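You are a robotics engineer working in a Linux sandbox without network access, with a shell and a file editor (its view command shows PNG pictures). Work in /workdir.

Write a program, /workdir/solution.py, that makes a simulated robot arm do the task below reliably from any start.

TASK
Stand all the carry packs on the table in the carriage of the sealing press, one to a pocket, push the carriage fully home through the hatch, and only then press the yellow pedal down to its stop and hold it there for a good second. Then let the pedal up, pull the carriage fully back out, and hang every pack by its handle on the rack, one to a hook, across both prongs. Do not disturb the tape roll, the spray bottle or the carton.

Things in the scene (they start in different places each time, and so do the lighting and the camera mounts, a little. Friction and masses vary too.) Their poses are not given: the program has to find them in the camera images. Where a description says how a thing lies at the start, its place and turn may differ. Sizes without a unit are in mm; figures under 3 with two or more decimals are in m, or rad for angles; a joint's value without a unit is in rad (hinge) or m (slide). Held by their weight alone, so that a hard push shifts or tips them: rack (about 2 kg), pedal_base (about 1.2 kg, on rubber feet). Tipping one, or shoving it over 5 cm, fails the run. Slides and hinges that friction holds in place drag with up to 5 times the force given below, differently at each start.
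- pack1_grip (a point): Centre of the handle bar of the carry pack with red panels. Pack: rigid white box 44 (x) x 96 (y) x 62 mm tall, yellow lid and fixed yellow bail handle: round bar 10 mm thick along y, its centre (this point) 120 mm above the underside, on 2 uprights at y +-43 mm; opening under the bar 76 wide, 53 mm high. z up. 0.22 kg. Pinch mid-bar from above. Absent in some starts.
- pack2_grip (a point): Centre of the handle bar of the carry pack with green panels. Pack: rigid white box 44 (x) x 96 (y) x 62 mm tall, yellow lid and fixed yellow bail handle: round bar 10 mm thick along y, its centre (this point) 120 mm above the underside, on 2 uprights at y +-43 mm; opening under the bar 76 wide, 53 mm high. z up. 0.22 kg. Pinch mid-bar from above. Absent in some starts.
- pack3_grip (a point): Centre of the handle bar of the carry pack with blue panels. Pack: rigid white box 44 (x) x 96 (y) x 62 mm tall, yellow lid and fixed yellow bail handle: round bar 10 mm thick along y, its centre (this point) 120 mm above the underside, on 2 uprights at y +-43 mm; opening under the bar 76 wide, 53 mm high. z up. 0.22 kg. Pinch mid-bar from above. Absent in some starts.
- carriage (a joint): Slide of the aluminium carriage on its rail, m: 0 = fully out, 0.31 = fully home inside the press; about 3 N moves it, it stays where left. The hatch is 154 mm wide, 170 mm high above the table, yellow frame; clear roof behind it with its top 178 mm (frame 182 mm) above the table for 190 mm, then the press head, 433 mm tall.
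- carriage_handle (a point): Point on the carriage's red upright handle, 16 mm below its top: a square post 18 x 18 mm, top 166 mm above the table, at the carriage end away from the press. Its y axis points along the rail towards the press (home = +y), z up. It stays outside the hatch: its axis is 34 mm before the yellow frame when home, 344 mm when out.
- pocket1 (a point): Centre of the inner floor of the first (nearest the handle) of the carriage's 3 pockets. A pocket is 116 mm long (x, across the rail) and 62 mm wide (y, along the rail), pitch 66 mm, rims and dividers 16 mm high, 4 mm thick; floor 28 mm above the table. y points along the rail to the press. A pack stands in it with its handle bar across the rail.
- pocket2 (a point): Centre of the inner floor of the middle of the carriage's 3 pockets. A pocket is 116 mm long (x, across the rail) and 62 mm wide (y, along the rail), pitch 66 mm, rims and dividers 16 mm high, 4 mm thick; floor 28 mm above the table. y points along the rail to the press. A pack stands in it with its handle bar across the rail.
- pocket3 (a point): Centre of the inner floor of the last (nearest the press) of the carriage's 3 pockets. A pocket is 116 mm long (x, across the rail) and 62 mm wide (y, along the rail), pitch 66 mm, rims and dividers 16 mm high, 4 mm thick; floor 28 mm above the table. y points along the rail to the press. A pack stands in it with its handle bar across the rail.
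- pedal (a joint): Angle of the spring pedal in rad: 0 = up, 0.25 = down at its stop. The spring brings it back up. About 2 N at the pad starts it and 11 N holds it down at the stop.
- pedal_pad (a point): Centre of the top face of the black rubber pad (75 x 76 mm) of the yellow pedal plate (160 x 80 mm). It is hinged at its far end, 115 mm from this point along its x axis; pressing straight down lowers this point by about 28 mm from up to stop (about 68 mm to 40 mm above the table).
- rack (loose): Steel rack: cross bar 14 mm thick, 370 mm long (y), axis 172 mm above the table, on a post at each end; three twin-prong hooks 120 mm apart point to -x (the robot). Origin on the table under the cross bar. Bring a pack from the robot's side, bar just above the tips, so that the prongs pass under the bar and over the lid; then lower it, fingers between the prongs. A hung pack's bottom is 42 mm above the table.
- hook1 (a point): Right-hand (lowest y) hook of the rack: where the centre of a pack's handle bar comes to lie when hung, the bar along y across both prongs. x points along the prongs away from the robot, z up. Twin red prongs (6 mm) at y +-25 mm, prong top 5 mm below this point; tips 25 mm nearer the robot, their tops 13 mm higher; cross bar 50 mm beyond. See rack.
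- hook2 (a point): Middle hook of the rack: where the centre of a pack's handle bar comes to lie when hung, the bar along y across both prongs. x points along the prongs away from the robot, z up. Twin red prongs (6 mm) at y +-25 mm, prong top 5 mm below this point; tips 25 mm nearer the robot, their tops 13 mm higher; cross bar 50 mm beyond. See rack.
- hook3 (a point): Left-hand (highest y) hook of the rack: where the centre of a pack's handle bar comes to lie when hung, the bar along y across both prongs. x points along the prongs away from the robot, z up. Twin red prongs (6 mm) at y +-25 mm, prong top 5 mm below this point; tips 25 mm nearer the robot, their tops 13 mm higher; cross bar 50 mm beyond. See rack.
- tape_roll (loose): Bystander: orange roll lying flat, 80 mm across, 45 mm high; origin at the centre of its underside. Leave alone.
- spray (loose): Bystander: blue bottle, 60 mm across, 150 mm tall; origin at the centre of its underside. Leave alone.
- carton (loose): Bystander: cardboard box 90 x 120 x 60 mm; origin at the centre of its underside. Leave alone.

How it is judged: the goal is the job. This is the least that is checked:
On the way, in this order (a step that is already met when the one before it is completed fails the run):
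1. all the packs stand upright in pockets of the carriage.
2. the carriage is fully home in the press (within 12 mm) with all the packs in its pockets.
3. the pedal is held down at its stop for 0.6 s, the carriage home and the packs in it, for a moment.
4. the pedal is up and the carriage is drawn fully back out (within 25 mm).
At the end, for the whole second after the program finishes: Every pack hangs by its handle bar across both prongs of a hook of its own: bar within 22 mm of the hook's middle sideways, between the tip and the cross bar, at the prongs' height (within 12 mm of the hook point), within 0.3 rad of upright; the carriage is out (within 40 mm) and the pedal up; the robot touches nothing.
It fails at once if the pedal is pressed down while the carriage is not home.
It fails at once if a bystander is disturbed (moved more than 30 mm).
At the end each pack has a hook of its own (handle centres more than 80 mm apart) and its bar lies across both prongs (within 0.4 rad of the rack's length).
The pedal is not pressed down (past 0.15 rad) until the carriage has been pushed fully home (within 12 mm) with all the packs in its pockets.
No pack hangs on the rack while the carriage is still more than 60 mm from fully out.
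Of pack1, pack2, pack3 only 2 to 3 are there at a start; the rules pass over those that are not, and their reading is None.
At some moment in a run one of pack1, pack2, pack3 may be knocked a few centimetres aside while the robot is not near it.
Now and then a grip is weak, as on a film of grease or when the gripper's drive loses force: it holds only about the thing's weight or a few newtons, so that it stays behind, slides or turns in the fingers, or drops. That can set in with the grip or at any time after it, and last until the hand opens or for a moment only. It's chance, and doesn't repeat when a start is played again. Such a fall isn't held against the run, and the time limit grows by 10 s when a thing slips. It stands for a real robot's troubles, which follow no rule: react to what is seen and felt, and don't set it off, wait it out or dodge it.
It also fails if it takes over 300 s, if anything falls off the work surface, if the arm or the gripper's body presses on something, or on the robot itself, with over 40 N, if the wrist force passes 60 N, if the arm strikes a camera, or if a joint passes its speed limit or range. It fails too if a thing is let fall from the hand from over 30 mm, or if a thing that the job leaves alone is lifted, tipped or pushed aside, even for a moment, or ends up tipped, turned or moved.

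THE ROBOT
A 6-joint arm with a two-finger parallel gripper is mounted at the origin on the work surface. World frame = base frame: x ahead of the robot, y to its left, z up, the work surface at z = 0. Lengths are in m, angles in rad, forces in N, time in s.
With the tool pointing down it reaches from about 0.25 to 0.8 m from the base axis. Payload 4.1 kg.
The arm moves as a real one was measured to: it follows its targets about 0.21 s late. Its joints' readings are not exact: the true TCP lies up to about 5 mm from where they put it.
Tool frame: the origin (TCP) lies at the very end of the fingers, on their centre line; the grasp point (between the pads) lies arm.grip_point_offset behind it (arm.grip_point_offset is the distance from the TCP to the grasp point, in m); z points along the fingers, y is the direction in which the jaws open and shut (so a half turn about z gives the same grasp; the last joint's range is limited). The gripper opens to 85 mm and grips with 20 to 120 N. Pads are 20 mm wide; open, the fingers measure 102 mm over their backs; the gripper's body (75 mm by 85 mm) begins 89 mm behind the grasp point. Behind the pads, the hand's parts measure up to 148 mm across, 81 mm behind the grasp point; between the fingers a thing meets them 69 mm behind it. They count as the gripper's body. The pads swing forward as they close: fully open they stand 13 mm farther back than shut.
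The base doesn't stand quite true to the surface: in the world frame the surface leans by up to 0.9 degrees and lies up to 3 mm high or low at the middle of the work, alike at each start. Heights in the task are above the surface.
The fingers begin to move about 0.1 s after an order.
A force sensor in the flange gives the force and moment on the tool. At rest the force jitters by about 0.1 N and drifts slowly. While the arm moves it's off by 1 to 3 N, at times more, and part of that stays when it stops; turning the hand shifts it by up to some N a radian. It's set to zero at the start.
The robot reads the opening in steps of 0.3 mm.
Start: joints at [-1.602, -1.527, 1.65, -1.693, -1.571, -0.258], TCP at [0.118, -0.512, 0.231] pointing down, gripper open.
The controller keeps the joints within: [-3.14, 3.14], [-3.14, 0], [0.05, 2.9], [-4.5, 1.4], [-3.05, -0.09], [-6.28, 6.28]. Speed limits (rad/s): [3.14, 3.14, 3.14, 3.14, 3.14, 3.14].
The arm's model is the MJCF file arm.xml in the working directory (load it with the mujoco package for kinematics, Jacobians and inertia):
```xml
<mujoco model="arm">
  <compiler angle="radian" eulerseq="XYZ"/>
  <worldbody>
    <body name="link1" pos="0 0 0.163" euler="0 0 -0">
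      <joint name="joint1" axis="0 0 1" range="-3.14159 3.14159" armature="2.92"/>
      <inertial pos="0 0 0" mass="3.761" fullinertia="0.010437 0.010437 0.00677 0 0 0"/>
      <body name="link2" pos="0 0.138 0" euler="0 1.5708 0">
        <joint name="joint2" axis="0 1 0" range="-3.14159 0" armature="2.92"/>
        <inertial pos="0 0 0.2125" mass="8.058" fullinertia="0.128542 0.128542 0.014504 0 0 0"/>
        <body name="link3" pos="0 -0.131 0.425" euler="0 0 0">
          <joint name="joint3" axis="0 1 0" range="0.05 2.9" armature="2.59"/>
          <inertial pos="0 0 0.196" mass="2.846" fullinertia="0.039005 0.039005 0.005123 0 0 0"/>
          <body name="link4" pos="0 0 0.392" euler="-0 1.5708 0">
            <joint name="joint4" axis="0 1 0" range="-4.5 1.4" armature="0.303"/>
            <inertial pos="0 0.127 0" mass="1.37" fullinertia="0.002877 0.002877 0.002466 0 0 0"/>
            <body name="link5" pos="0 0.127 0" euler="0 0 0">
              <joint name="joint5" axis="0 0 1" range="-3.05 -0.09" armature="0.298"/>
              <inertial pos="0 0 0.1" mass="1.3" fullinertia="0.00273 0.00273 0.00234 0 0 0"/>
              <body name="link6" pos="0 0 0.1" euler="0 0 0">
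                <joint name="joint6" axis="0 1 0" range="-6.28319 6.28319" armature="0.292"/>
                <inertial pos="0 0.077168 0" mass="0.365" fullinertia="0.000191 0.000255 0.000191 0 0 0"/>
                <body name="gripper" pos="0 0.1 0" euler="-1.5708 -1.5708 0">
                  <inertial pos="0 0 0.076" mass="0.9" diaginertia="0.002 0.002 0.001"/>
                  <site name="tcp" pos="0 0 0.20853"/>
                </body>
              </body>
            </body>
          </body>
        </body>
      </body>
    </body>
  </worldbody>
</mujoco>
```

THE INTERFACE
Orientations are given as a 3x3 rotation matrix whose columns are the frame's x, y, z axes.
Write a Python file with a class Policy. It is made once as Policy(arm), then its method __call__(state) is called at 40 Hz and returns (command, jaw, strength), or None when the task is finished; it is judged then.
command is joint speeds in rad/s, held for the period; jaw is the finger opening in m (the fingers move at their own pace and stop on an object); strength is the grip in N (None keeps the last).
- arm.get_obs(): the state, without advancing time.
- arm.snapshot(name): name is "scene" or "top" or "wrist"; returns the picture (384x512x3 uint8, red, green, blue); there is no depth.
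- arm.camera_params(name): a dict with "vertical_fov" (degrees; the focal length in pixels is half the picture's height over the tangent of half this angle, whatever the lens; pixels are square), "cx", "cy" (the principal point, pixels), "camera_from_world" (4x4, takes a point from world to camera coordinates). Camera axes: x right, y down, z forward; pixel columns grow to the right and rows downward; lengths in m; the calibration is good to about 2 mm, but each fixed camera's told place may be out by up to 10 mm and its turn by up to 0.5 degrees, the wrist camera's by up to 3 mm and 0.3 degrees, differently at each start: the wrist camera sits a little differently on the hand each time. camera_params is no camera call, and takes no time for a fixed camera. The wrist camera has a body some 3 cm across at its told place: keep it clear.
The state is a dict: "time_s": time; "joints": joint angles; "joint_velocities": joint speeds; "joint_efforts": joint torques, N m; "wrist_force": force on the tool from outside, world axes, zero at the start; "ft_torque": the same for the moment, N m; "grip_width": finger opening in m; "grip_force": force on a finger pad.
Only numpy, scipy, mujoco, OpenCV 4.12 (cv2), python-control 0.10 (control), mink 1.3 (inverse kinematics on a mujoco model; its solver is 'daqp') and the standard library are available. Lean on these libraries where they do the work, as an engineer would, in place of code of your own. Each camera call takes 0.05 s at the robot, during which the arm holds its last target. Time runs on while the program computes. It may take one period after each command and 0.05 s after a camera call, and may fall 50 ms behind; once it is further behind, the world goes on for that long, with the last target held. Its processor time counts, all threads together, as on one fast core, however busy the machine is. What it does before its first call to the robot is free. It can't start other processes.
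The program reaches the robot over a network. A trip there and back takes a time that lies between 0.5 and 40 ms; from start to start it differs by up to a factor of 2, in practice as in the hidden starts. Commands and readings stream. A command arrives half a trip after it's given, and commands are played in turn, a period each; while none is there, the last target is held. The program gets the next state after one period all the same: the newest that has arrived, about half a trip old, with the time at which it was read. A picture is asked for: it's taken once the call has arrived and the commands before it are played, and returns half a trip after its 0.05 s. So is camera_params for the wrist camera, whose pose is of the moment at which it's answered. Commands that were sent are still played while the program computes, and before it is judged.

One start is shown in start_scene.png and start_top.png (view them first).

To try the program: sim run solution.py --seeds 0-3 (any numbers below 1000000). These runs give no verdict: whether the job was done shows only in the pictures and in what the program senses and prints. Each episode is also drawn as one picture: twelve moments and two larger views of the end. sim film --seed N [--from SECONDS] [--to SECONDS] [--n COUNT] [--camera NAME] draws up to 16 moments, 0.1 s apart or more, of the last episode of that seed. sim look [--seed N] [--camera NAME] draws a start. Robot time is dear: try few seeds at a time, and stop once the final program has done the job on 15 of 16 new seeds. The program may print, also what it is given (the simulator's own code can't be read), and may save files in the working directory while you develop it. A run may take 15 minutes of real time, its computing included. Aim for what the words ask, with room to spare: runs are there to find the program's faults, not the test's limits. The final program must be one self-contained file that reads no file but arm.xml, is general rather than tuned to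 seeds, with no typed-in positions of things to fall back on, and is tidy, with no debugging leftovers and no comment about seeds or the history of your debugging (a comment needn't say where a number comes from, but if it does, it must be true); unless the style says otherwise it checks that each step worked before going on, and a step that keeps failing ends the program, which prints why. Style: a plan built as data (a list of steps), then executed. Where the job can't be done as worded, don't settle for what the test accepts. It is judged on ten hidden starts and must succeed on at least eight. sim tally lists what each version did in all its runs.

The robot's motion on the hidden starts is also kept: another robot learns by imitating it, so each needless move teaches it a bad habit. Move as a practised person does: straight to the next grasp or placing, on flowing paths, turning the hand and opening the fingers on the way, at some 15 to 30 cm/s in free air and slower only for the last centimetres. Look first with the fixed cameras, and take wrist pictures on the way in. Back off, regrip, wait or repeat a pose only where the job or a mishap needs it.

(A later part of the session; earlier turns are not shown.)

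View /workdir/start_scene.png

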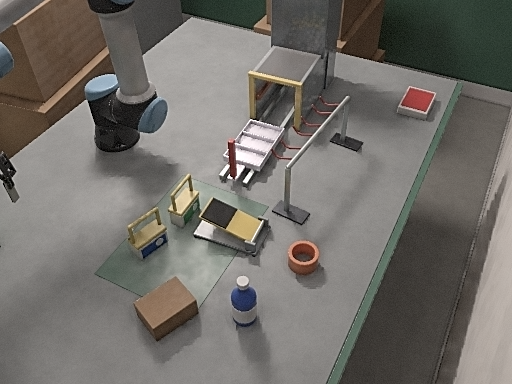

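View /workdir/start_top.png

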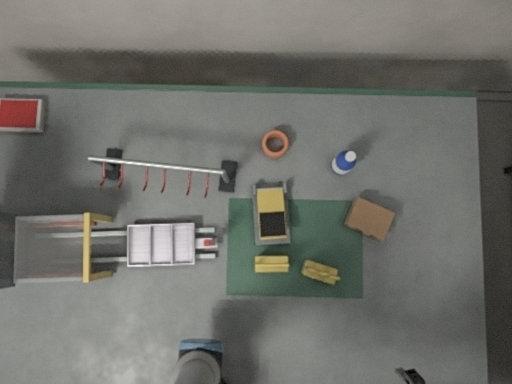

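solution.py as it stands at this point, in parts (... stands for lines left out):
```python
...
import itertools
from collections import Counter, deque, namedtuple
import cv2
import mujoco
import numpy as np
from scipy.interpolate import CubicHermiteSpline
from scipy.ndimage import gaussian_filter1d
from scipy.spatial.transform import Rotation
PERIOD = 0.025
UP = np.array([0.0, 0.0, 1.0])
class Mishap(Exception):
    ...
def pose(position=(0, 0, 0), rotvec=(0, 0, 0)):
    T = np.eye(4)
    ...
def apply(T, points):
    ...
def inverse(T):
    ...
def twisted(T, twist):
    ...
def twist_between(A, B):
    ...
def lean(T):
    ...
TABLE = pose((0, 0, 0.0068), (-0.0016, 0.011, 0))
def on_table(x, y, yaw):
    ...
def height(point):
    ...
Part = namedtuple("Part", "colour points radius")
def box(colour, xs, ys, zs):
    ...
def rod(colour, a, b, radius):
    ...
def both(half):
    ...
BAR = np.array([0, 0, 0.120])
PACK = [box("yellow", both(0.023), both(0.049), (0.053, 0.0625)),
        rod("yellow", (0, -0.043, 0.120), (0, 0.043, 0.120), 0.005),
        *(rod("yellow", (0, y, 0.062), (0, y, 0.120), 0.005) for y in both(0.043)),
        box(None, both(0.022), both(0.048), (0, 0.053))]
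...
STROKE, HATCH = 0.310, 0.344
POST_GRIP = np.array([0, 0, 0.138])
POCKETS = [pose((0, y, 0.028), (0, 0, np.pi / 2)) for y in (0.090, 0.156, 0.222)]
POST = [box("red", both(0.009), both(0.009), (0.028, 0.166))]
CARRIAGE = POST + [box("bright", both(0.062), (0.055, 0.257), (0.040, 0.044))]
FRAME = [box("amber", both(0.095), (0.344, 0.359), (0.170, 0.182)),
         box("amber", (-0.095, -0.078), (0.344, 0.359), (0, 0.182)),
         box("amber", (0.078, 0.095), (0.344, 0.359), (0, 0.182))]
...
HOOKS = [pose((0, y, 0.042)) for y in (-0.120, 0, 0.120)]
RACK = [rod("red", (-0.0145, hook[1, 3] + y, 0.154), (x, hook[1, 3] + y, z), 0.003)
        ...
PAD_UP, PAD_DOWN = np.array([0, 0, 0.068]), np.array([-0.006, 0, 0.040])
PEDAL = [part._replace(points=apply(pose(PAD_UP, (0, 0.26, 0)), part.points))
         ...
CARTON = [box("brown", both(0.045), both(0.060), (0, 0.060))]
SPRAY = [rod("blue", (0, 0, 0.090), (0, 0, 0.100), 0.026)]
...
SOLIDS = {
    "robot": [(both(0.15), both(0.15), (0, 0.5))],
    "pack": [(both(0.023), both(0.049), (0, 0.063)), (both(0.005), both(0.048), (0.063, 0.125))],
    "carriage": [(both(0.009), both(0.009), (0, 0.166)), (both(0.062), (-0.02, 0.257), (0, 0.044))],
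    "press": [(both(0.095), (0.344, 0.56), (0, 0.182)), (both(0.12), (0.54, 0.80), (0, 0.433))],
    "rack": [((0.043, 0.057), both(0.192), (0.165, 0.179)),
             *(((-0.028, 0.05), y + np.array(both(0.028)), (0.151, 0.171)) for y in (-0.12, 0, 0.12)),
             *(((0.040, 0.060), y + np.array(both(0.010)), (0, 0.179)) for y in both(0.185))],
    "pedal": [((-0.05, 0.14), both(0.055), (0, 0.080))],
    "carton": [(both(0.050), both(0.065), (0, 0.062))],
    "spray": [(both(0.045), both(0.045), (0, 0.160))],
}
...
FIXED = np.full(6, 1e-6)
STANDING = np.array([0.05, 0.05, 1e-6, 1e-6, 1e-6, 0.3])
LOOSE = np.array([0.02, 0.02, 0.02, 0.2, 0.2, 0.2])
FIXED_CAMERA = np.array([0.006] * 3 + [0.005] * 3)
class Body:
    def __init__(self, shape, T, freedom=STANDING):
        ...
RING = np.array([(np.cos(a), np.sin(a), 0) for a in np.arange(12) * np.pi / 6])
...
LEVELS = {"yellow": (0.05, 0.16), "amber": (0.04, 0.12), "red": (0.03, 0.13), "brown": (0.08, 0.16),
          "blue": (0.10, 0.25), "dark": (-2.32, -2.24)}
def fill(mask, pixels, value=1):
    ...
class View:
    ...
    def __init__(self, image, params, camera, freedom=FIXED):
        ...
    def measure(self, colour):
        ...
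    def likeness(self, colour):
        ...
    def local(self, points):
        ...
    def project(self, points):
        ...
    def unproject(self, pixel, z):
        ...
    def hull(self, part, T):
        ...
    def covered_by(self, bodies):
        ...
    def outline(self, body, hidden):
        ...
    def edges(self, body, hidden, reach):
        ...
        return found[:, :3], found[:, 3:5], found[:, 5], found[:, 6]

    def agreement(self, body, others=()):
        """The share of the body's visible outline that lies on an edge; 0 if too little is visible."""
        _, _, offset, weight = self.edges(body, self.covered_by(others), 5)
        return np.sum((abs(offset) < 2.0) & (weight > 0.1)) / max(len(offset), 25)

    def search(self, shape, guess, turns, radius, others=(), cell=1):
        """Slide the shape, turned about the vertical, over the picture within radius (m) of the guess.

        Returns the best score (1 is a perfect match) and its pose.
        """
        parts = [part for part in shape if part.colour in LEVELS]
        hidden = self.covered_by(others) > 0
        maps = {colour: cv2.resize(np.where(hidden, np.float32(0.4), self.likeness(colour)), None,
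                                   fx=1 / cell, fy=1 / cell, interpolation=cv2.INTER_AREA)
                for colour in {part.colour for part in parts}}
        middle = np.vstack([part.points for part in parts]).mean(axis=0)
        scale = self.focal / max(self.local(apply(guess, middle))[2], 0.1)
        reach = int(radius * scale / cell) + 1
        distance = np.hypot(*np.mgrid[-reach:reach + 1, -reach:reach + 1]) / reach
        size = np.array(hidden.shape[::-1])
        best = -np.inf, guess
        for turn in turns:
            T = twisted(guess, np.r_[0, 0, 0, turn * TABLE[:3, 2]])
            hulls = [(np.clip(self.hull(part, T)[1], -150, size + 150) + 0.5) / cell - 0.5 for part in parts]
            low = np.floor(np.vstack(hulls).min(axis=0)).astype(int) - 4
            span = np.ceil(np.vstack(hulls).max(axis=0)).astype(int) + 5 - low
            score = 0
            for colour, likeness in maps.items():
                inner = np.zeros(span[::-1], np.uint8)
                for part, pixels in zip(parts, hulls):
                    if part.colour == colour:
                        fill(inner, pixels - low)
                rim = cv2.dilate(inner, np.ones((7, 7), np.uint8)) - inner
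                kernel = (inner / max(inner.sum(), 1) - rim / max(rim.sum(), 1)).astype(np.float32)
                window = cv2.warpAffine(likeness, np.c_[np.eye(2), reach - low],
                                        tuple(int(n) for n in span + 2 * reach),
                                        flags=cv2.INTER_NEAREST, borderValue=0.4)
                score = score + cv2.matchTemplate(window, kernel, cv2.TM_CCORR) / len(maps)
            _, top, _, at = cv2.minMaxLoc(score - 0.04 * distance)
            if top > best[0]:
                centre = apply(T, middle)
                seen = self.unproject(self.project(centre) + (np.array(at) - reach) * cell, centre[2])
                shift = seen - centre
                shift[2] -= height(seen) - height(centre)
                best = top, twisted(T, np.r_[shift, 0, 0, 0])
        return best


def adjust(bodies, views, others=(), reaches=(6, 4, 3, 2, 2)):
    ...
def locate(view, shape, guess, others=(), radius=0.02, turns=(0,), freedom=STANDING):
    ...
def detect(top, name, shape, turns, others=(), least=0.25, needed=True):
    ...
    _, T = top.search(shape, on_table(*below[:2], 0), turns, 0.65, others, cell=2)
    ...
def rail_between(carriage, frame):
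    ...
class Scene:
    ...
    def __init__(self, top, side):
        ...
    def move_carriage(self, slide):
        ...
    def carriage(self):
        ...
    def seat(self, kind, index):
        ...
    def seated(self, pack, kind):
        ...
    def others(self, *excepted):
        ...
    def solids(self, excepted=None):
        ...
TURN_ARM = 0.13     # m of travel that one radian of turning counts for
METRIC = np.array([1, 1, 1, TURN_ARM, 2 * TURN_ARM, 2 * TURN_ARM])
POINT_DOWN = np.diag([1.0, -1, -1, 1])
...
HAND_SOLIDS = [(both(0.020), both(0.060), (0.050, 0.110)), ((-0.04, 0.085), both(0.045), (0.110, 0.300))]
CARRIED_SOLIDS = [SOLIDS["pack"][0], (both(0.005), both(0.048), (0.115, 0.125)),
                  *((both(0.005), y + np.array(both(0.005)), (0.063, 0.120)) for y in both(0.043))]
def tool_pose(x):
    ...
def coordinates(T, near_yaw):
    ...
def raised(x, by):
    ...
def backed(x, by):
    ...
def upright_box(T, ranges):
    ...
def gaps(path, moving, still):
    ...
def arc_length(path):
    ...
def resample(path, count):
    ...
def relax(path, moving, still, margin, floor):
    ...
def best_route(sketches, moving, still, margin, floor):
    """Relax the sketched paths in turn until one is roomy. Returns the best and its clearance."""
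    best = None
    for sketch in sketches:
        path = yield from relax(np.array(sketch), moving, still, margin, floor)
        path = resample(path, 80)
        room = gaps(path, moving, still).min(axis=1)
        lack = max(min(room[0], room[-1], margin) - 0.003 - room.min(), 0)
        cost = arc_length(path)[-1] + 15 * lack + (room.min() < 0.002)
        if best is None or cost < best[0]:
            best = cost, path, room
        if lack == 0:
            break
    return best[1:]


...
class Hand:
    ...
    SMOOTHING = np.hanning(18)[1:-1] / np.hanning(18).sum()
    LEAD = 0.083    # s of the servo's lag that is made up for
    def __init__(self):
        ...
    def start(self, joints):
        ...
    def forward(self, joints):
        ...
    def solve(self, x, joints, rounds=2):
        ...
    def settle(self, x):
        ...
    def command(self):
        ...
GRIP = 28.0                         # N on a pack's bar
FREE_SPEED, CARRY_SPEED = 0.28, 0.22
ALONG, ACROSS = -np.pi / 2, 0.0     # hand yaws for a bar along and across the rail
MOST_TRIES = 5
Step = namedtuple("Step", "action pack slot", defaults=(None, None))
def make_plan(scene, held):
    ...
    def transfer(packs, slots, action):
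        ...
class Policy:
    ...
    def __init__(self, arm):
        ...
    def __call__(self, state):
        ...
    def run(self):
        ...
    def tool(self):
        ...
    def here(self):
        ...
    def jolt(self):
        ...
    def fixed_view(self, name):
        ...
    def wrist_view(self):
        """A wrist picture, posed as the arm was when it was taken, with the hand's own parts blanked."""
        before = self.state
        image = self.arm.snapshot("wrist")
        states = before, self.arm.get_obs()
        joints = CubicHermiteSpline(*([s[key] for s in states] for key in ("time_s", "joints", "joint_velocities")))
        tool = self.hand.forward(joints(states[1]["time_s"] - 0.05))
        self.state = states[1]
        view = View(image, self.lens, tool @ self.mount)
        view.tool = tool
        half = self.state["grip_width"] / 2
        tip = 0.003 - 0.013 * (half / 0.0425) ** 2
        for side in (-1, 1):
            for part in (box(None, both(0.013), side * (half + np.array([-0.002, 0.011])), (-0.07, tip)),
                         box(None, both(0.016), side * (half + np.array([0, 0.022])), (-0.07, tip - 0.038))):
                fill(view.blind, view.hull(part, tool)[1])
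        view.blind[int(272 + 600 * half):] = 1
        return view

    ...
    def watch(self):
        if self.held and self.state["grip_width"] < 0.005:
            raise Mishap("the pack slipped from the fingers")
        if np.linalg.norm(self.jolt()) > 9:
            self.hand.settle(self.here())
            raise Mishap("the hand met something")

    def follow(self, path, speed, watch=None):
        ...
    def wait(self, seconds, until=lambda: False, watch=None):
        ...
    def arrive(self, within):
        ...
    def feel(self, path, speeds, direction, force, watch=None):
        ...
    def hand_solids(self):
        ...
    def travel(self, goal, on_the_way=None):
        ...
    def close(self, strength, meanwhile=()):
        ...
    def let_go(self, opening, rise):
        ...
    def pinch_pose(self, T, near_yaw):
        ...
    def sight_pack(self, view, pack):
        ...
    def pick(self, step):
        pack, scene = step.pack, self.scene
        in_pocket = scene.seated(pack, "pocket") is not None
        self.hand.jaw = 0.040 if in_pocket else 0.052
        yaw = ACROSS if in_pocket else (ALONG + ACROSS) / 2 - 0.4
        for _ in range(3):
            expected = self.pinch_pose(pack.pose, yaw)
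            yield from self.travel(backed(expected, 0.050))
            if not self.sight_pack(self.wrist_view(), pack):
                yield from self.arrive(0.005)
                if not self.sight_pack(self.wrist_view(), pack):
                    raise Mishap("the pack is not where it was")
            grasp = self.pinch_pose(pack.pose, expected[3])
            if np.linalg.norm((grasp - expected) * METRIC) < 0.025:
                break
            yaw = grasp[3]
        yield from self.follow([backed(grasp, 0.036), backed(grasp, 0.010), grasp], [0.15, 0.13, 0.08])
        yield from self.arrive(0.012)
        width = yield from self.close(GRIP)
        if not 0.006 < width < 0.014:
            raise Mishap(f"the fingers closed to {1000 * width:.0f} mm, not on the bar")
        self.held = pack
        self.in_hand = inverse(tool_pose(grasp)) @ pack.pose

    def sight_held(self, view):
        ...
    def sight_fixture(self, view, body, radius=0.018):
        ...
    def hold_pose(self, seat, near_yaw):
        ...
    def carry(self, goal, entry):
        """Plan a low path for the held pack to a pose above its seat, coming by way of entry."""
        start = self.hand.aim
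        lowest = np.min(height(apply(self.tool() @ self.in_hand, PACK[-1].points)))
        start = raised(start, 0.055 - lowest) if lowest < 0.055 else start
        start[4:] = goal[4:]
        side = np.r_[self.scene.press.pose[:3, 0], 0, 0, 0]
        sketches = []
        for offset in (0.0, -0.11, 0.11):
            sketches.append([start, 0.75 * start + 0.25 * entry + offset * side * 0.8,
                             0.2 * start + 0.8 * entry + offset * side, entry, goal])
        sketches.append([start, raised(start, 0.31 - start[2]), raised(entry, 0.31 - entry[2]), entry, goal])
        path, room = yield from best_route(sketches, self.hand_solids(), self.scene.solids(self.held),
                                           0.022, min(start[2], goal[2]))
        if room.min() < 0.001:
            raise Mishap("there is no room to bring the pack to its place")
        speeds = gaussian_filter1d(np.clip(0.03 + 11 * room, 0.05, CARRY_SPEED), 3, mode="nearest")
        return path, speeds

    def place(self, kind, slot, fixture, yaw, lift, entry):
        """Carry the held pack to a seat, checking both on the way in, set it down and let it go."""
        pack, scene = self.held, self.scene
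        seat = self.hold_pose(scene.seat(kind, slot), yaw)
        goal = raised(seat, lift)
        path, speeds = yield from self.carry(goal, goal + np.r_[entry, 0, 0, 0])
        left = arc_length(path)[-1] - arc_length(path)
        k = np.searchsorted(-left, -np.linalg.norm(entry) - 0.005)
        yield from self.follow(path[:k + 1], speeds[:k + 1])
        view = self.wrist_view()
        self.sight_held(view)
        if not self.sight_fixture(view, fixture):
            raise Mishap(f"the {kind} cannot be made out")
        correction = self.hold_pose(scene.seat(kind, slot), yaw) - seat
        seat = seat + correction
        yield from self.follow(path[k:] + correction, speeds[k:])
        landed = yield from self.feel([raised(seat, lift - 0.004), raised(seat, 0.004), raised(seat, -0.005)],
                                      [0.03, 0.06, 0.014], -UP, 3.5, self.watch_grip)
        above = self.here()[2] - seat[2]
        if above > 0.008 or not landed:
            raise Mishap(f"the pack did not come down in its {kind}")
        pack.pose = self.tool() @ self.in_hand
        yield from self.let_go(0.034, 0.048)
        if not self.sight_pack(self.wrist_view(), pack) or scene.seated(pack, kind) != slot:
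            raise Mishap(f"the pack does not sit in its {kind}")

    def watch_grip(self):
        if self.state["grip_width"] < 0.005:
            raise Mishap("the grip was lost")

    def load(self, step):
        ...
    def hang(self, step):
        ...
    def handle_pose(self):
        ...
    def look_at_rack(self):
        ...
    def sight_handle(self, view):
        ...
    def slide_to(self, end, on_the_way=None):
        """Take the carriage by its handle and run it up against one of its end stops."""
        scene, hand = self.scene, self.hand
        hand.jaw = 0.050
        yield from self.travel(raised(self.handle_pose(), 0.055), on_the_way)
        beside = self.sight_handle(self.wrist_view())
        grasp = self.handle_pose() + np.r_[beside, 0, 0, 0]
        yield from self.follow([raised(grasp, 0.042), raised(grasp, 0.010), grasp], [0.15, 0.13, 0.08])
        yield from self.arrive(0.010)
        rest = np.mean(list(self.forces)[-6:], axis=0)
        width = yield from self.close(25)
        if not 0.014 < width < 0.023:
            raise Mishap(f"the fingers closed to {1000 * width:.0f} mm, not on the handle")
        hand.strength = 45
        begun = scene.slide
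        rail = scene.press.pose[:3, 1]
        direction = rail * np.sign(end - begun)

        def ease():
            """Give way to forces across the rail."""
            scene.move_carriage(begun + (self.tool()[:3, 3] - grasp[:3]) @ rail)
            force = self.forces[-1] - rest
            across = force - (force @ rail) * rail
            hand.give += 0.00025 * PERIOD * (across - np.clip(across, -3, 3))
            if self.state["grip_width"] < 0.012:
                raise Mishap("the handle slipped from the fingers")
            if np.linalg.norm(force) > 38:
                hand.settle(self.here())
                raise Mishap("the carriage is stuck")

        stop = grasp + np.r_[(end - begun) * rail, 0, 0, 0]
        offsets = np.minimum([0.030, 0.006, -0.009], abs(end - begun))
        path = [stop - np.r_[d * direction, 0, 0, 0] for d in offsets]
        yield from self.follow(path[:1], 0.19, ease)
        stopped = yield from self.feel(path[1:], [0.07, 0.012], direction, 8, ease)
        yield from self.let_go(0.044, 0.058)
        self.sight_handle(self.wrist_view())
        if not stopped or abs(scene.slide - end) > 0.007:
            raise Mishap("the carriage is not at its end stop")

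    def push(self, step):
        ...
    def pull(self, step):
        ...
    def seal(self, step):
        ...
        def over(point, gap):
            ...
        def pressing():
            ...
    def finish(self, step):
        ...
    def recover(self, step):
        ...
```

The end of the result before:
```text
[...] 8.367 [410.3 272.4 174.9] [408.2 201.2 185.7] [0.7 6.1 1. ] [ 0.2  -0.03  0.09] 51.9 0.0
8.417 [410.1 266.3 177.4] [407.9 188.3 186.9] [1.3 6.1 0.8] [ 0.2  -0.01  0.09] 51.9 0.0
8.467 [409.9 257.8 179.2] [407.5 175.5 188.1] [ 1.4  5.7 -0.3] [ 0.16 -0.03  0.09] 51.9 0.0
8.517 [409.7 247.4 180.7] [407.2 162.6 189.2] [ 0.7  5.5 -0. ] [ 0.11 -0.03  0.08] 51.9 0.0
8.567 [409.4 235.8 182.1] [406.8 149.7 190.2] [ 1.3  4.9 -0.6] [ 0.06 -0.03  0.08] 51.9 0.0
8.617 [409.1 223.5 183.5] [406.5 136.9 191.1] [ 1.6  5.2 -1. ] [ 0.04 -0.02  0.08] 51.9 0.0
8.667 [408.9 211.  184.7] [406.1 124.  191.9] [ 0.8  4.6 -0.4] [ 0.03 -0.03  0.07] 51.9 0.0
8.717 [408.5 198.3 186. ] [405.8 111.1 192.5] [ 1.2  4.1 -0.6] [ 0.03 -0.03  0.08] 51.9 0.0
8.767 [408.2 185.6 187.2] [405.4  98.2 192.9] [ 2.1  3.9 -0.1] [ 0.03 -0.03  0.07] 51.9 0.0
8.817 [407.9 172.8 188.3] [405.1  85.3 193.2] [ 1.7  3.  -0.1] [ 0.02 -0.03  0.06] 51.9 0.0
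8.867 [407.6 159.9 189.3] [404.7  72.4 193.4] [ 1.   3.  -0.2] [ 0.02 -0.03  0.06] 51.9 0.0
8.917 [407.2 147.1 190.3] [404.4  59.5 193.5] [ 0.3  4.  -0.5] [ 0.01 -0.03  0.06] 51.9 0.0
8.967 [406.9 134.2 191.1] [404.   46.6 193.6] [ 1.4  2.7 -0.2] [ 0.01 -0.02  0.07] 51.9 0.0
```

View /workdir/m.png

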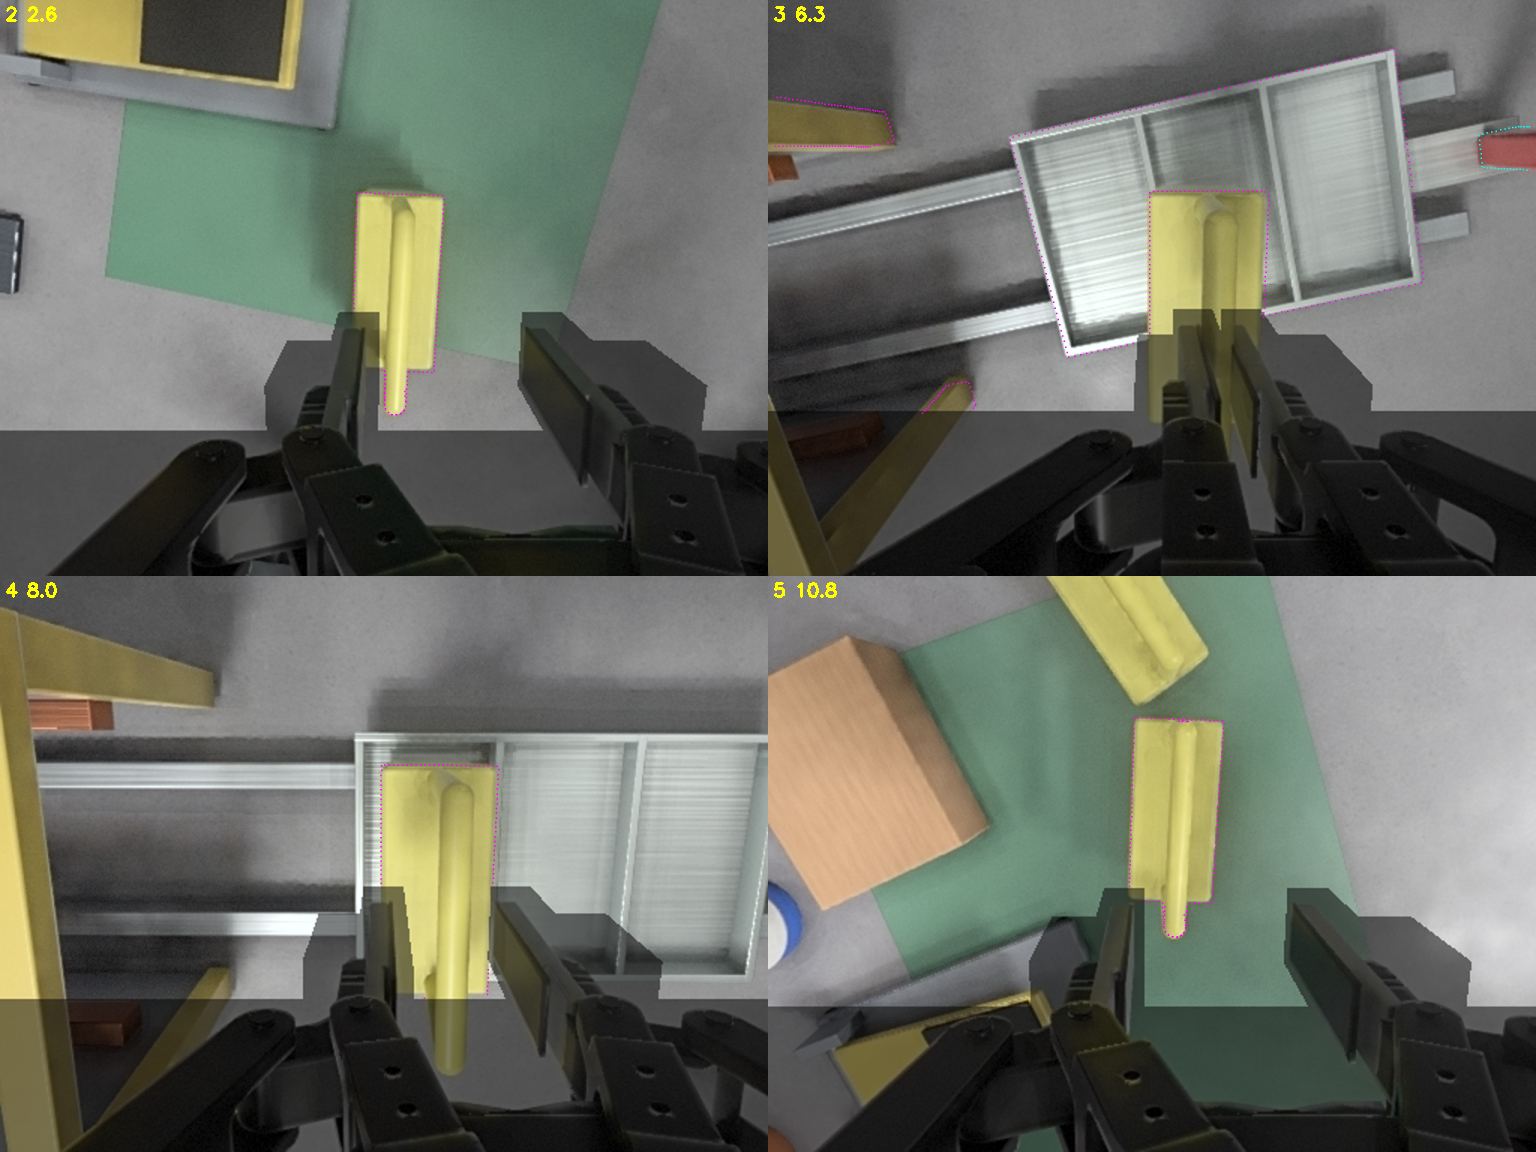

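```bash
cd /workdir; cat > ed.py <<'E'
def ed(f,*pairs):
    s=open(f).read()
    for a,b in zip(pairs[::2],pairs[1::2]):
        assert s.count(a)>=1,a
        s=s.replace(a,b)
    open(f,'w').write(s)
E
python - <<'E'
from ed import ed
ed('part2.py','if room.min() < 0.001:','if room.min() < min(room[0] - 0.002, 0.001):',
'(room.min() < 0.002)','(room.min() < min(room[0] - 0.001, 0.002))',
'0.006 < width < 0.014','0.005 < width < 0.012','["grip_width"] < 0.005','["grip_width"] < 0.004','0.014 < width < 0.023','0.012 < width < 0.021','["grip_width"] < 0.012','["grip_width"] < 0.010',
'np.array([0, 0.022])), (-0.07, tip - 0.038)','np.array([0, 0.020])), (-0.07, tip - 0.046)','both(0.016), side','both(0.014), side',
'raised(seat, 0.004), raised(seat, -0.005)','raised(seat, 0.002), raised(seat, -0.006)','[0.03, 0.06, 0.014]','[0.035, 0.08, 0.016]',
'''            if not self.sight_pack(self.wrist_view(), pack):
                yield from self.arrive(0.005)
                if not self.sight_pack(self.wrist_view(), pack):
''','''            view = self.wrist_view()
            if not self.sight_pack(view, pack):
                yield from self.arrive(0.005)
                view = self.wrist_view()
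                if not self.sight_pack(view, pack):
''','''        yield from self.follow([backed(grasp, 0.036), backed(grasp, 0.010), grasp], [0.15, 0.13, 0.08])
''','''        yield from self.follow([backed(grasp, 0.036), backed(grasp, 0.010), grasp], [0.15, 0.13, 0.08])
        for other in scene.packs:
            if other is not pack and view.shows(other):
                self.sight_pack(view, other)
''')
ed('part1.py','''    def search(self''','''    def shows(self, body):
        return sum(map(len, self.outline(body, self.blind).values())) > 50

    def search(self''')
E
cat part1.py part2.py > solution.py; sim run dev.py --seeds 1 | tee out; python rd.py $(grep -oP 'id \K\d+' out)
```

```text
seed 1: ran (29.27 s, 0.21 s of it while the program computed)
  peaks (forces smoothed over 0.04 s; joint_speed as a share of its limit): {'wrist_N': 38.51, 'joint_speed': 0.52}
  printed:
    id 18187
    28.0 s: push failed: the carriage is stuck.
    Stopped: no recovery yet.
seed 1 drawn, picture: /workdir/pics/film_57_1.png
1 run
0.0 pick 0 None
   route len=0.51 room=61 ends=208,61 zmax=0.231
   pic2 pack ag=0.99 d=[  4.3  -3.5  -0.   -0.   -0.  -36.8]
3.7 load 0 2
   route len=0.46 room=13 ends=30,13 zmax=0.175
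   pic3 held d=[ 0.8  0.  -0.  -0.   0.  -0.9] mount [0.    0.705 0.   ]
   pic3 press ag=0.89 d=[ 4.1 -7.1 -0.  -0.  -0.  -1.9]
   7.25 feel True to-end=[-0.1 -0.1  5.1]
   pic4 pack ag=0.98 d=[ 0.  -0.2 -0.   0.   0.  -8.3]
7.8 pick 1 None
   route len=0.67 room=24 ends=24,61 zmax=0.194
   pic5 pack ag=0.99 d=[ 2.6 -7.4 -0.  -0.  -0.  11. ]
   pic5 pack ag=0.99 d=[  1.3  -6.6  -0.    0.    0.  -37.2]
11.7 load 1 1
   route len=0.64 room=4 ends=4,13 zmax=0.173
   pic6 held d=[-2.2 -0.8  0.   0.  -0.   1.8] mount [0. 0. 0.]
   pic6 press ag=0.76 d=[ 0.6 -0.1 -0.   0.   0.   0.8]
   16.21 feel True to-end=[-0.1 -0.   5.1]
   pic7 pack ag=0.99 d=[ 0.4  0.3 -0.   0.   0.  -1.5]
16.7 pick 2 None
   route len=0.69 room=23 ends=24,61 zmax=0.195
   pic8 pack ag=1.00 d=[ 0.4 -0.1 -0.  -0.  -0.  -4.1]
20.7 load 2 0
   route len=0.67 room=13 ends=91,13 zmax=0.173
   pic9 held d=[-2.9 -1.3  0.   0.  -0.   0.3] mount [0. 0. 0.]
   pic9 press ag=0.60 d=[-0.3 -0.3  0.   0.   0.  -1.7]
   25.17 feel True to-end=[-0.1 -0.   5.1]
   pic10 pack ag=0.99 d=[ 0.8  0.4 -0.   0.  -0.  -6.5]
25.7 push  None
   route len=0.23 room=23 ends=24,54 zmax=0.222
   pic11 post ag=0.51 d=[ 2.7  0.6 -0.   0.   0.  -0. ]
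28.0 s: push failed: the carriage is stuck.
28.0 recover  None
Stopped: no recovery yet.
```

```bash
cd /workdir; python rd.py 18187 26.5 28.1 2; python rd.py 18187 p [6,9,10,11]
```

View /workdir/m.png

```text
26.500 [424.   98.4 203. ] [425.   61.  219.6] [ 1.6  2.2 -1.2] [ 0.03 -0.03  0.04] 49.8 0.0
26.550 [424.2  92.9 205.5] [425.1  56.3 220.8] [ 0.5  1.3 -0.5] [ 0.02 -0.03  0.02] 49.8 0.0
26.600 [424.3  87.4 208. ] [425.1  56.3 214.4] [ 1.   2.  -0.7] [ 0.01 -0.02  0.03] 49.8 0.0
26.650 [424.5  82.  210.4] [425.1  56.3 207.9] [0.8 0.8 0.5] [-0.01 -0.03  0.02] 49.8 0.0
26.700 [424.6  76.5 212.8] [425.1  56.3 201.5] [-0.4  0.7 -0.1] [-0.01 -0.02  0.01] 49.8 0.0
26.750 [424.8  71.3 214.8] [425.1  56.3 195.1] [-0.4  0.3  0.3] [-0.03 -0.01 -0.01] 49.8 0.0
26.867 [425.1  61.8 215.4] [426.6  56.6 187.6] [-0.1 -0.3  0.4] [-0.08 -0.02 -0.  ] 49.8 0.0
26.917 [425.1  59.3 214.2] [427.8  56.9 180.3] [-0.5 -0.   0.7] [-0.06 -0.01 -0.01] 49.8 0.0
26.967 [425.2  57.6 212.3] [427.8  56.9 173.6] [-0.5 -0.2  1. ] [-0.05 -0.01 -0.01] 49.8 0.0
27.017 [425.3  56.7 209. ] [427.8  56.9 167. ] [-0.2 -0.1  1.5] [-0.04 -0.   -0.  ] 49.8 0.0
27.067 [425.5  56.3 204.2] [427.8  56.9 160.4] [-0.5 -0.1  1.1] [-0.03 -0.   -0.01] 49.8 0.0
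27.117 [425.9  56.3 198.6] [427.8  56.9 153.7] [-0.8 -0.5  1.1] [-0.01  0.   -0.01] 49.8 0.0
27.167 [426.3  56.4 192.3] [427.8  56.9 148.2] [-0.5 -0.2  0.6] [-0.02 -0.01 -0.01] 49.8 0.0
27.217 [426.8  56.5 185.8] [427.8  56.9 144.1] [-0.1 -0.3  0.7] [-0.   -0.02 -0.  ] 49.8 0.0
27.267 [427.2  56.6 179.1] [427.8  56.9 140. ] [-0.5 -0.1  0.3] [ 0.   -0.02 -0.01] 49.8 0.0
27.317 [427.5  56.7 172.4] [427.8  56.9 140. ] [-0.2 -0.4  0.8] [-0.01 -0.03 -0.  ] 49.8 0.0
27.367 [427.7  56.8 165.9] [427.8  56.9 140. ] [-0.6 -0.3  0.2] [-0.   -0.02 -0.  ] 49.8 0.0
27.417 [427.7  56.8 159.8] [427.8  56.9 140. ] [-0.2 -0.2  0.4] [-0.   -0.02 -0.  ] 49.8 0.0
27.467 [427.7  56.8 154.2] [427.8  56.9 140. ] [-0.6 -0.4 -0.7] [-0.01 -0.02 -0.  ] 49.8 0.0
27.517 [427.7  56.9 149.5] [427.8  56.9 140. ] [-0.3 -0.4  0.2] [-0.01 -0.03 -0.  ] 49.8 0.0
27.567 [427.7  56.9 145.9] [427.8  56.9 140. ] [-0.5 -0.1 -0.3] [-0.01 -0.02 -0.  ] 49.8 0.0
27.617 [427.6  56.9 143.4] [427.8  56.9 140. ] [-0.2 -0.1  0.2] [ 0.   -0.01 -0.01] 49.8 0.0
27.667 [427.7  56.9 141.9] [427.8  56.9 140. ] [-0.1 -0.4  0.2] [-0.01 -0.02 -0.  ] 45.4 0.0
27.717 [427.7  56.9 141. ] [427.8  56.9 140. ] [-0.3 -0.  -0. ] [-0.01 -0.02 -0.  ] 38.0 0.0
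27.767 [427.7  56.9 140.5] [427.8  56.9 140. ] [-0.5 -0.   0.3] [-0.01 -0.02 -0.01] 30.5 0.0
27.817 [427.7  56.9 140.3] [427.8  56.9 140. ] [-0.3 -0.1  0.5] [-0.01 -0.01 -0.  ] 22.7 0.0
27.867 [426.6  56.7 140.3] [427.8  56.9 140. ] [-32.4  -0.1  35.1] [-0.07  9.6  -0.12] 16.9 26.0
27.917 [426.5  56.7 140.4] [427.8  56.9 140. ] [-25.7  -1.2  24.2] [-0.39  7.5  -0.13] 16.9 25.1
27.967 [426.6  56.7 140.5] [426.6  56.7 140.5] [-28.7   0.   28.8] [-0.01  8.61 -0.13] 15.6 50.4
```

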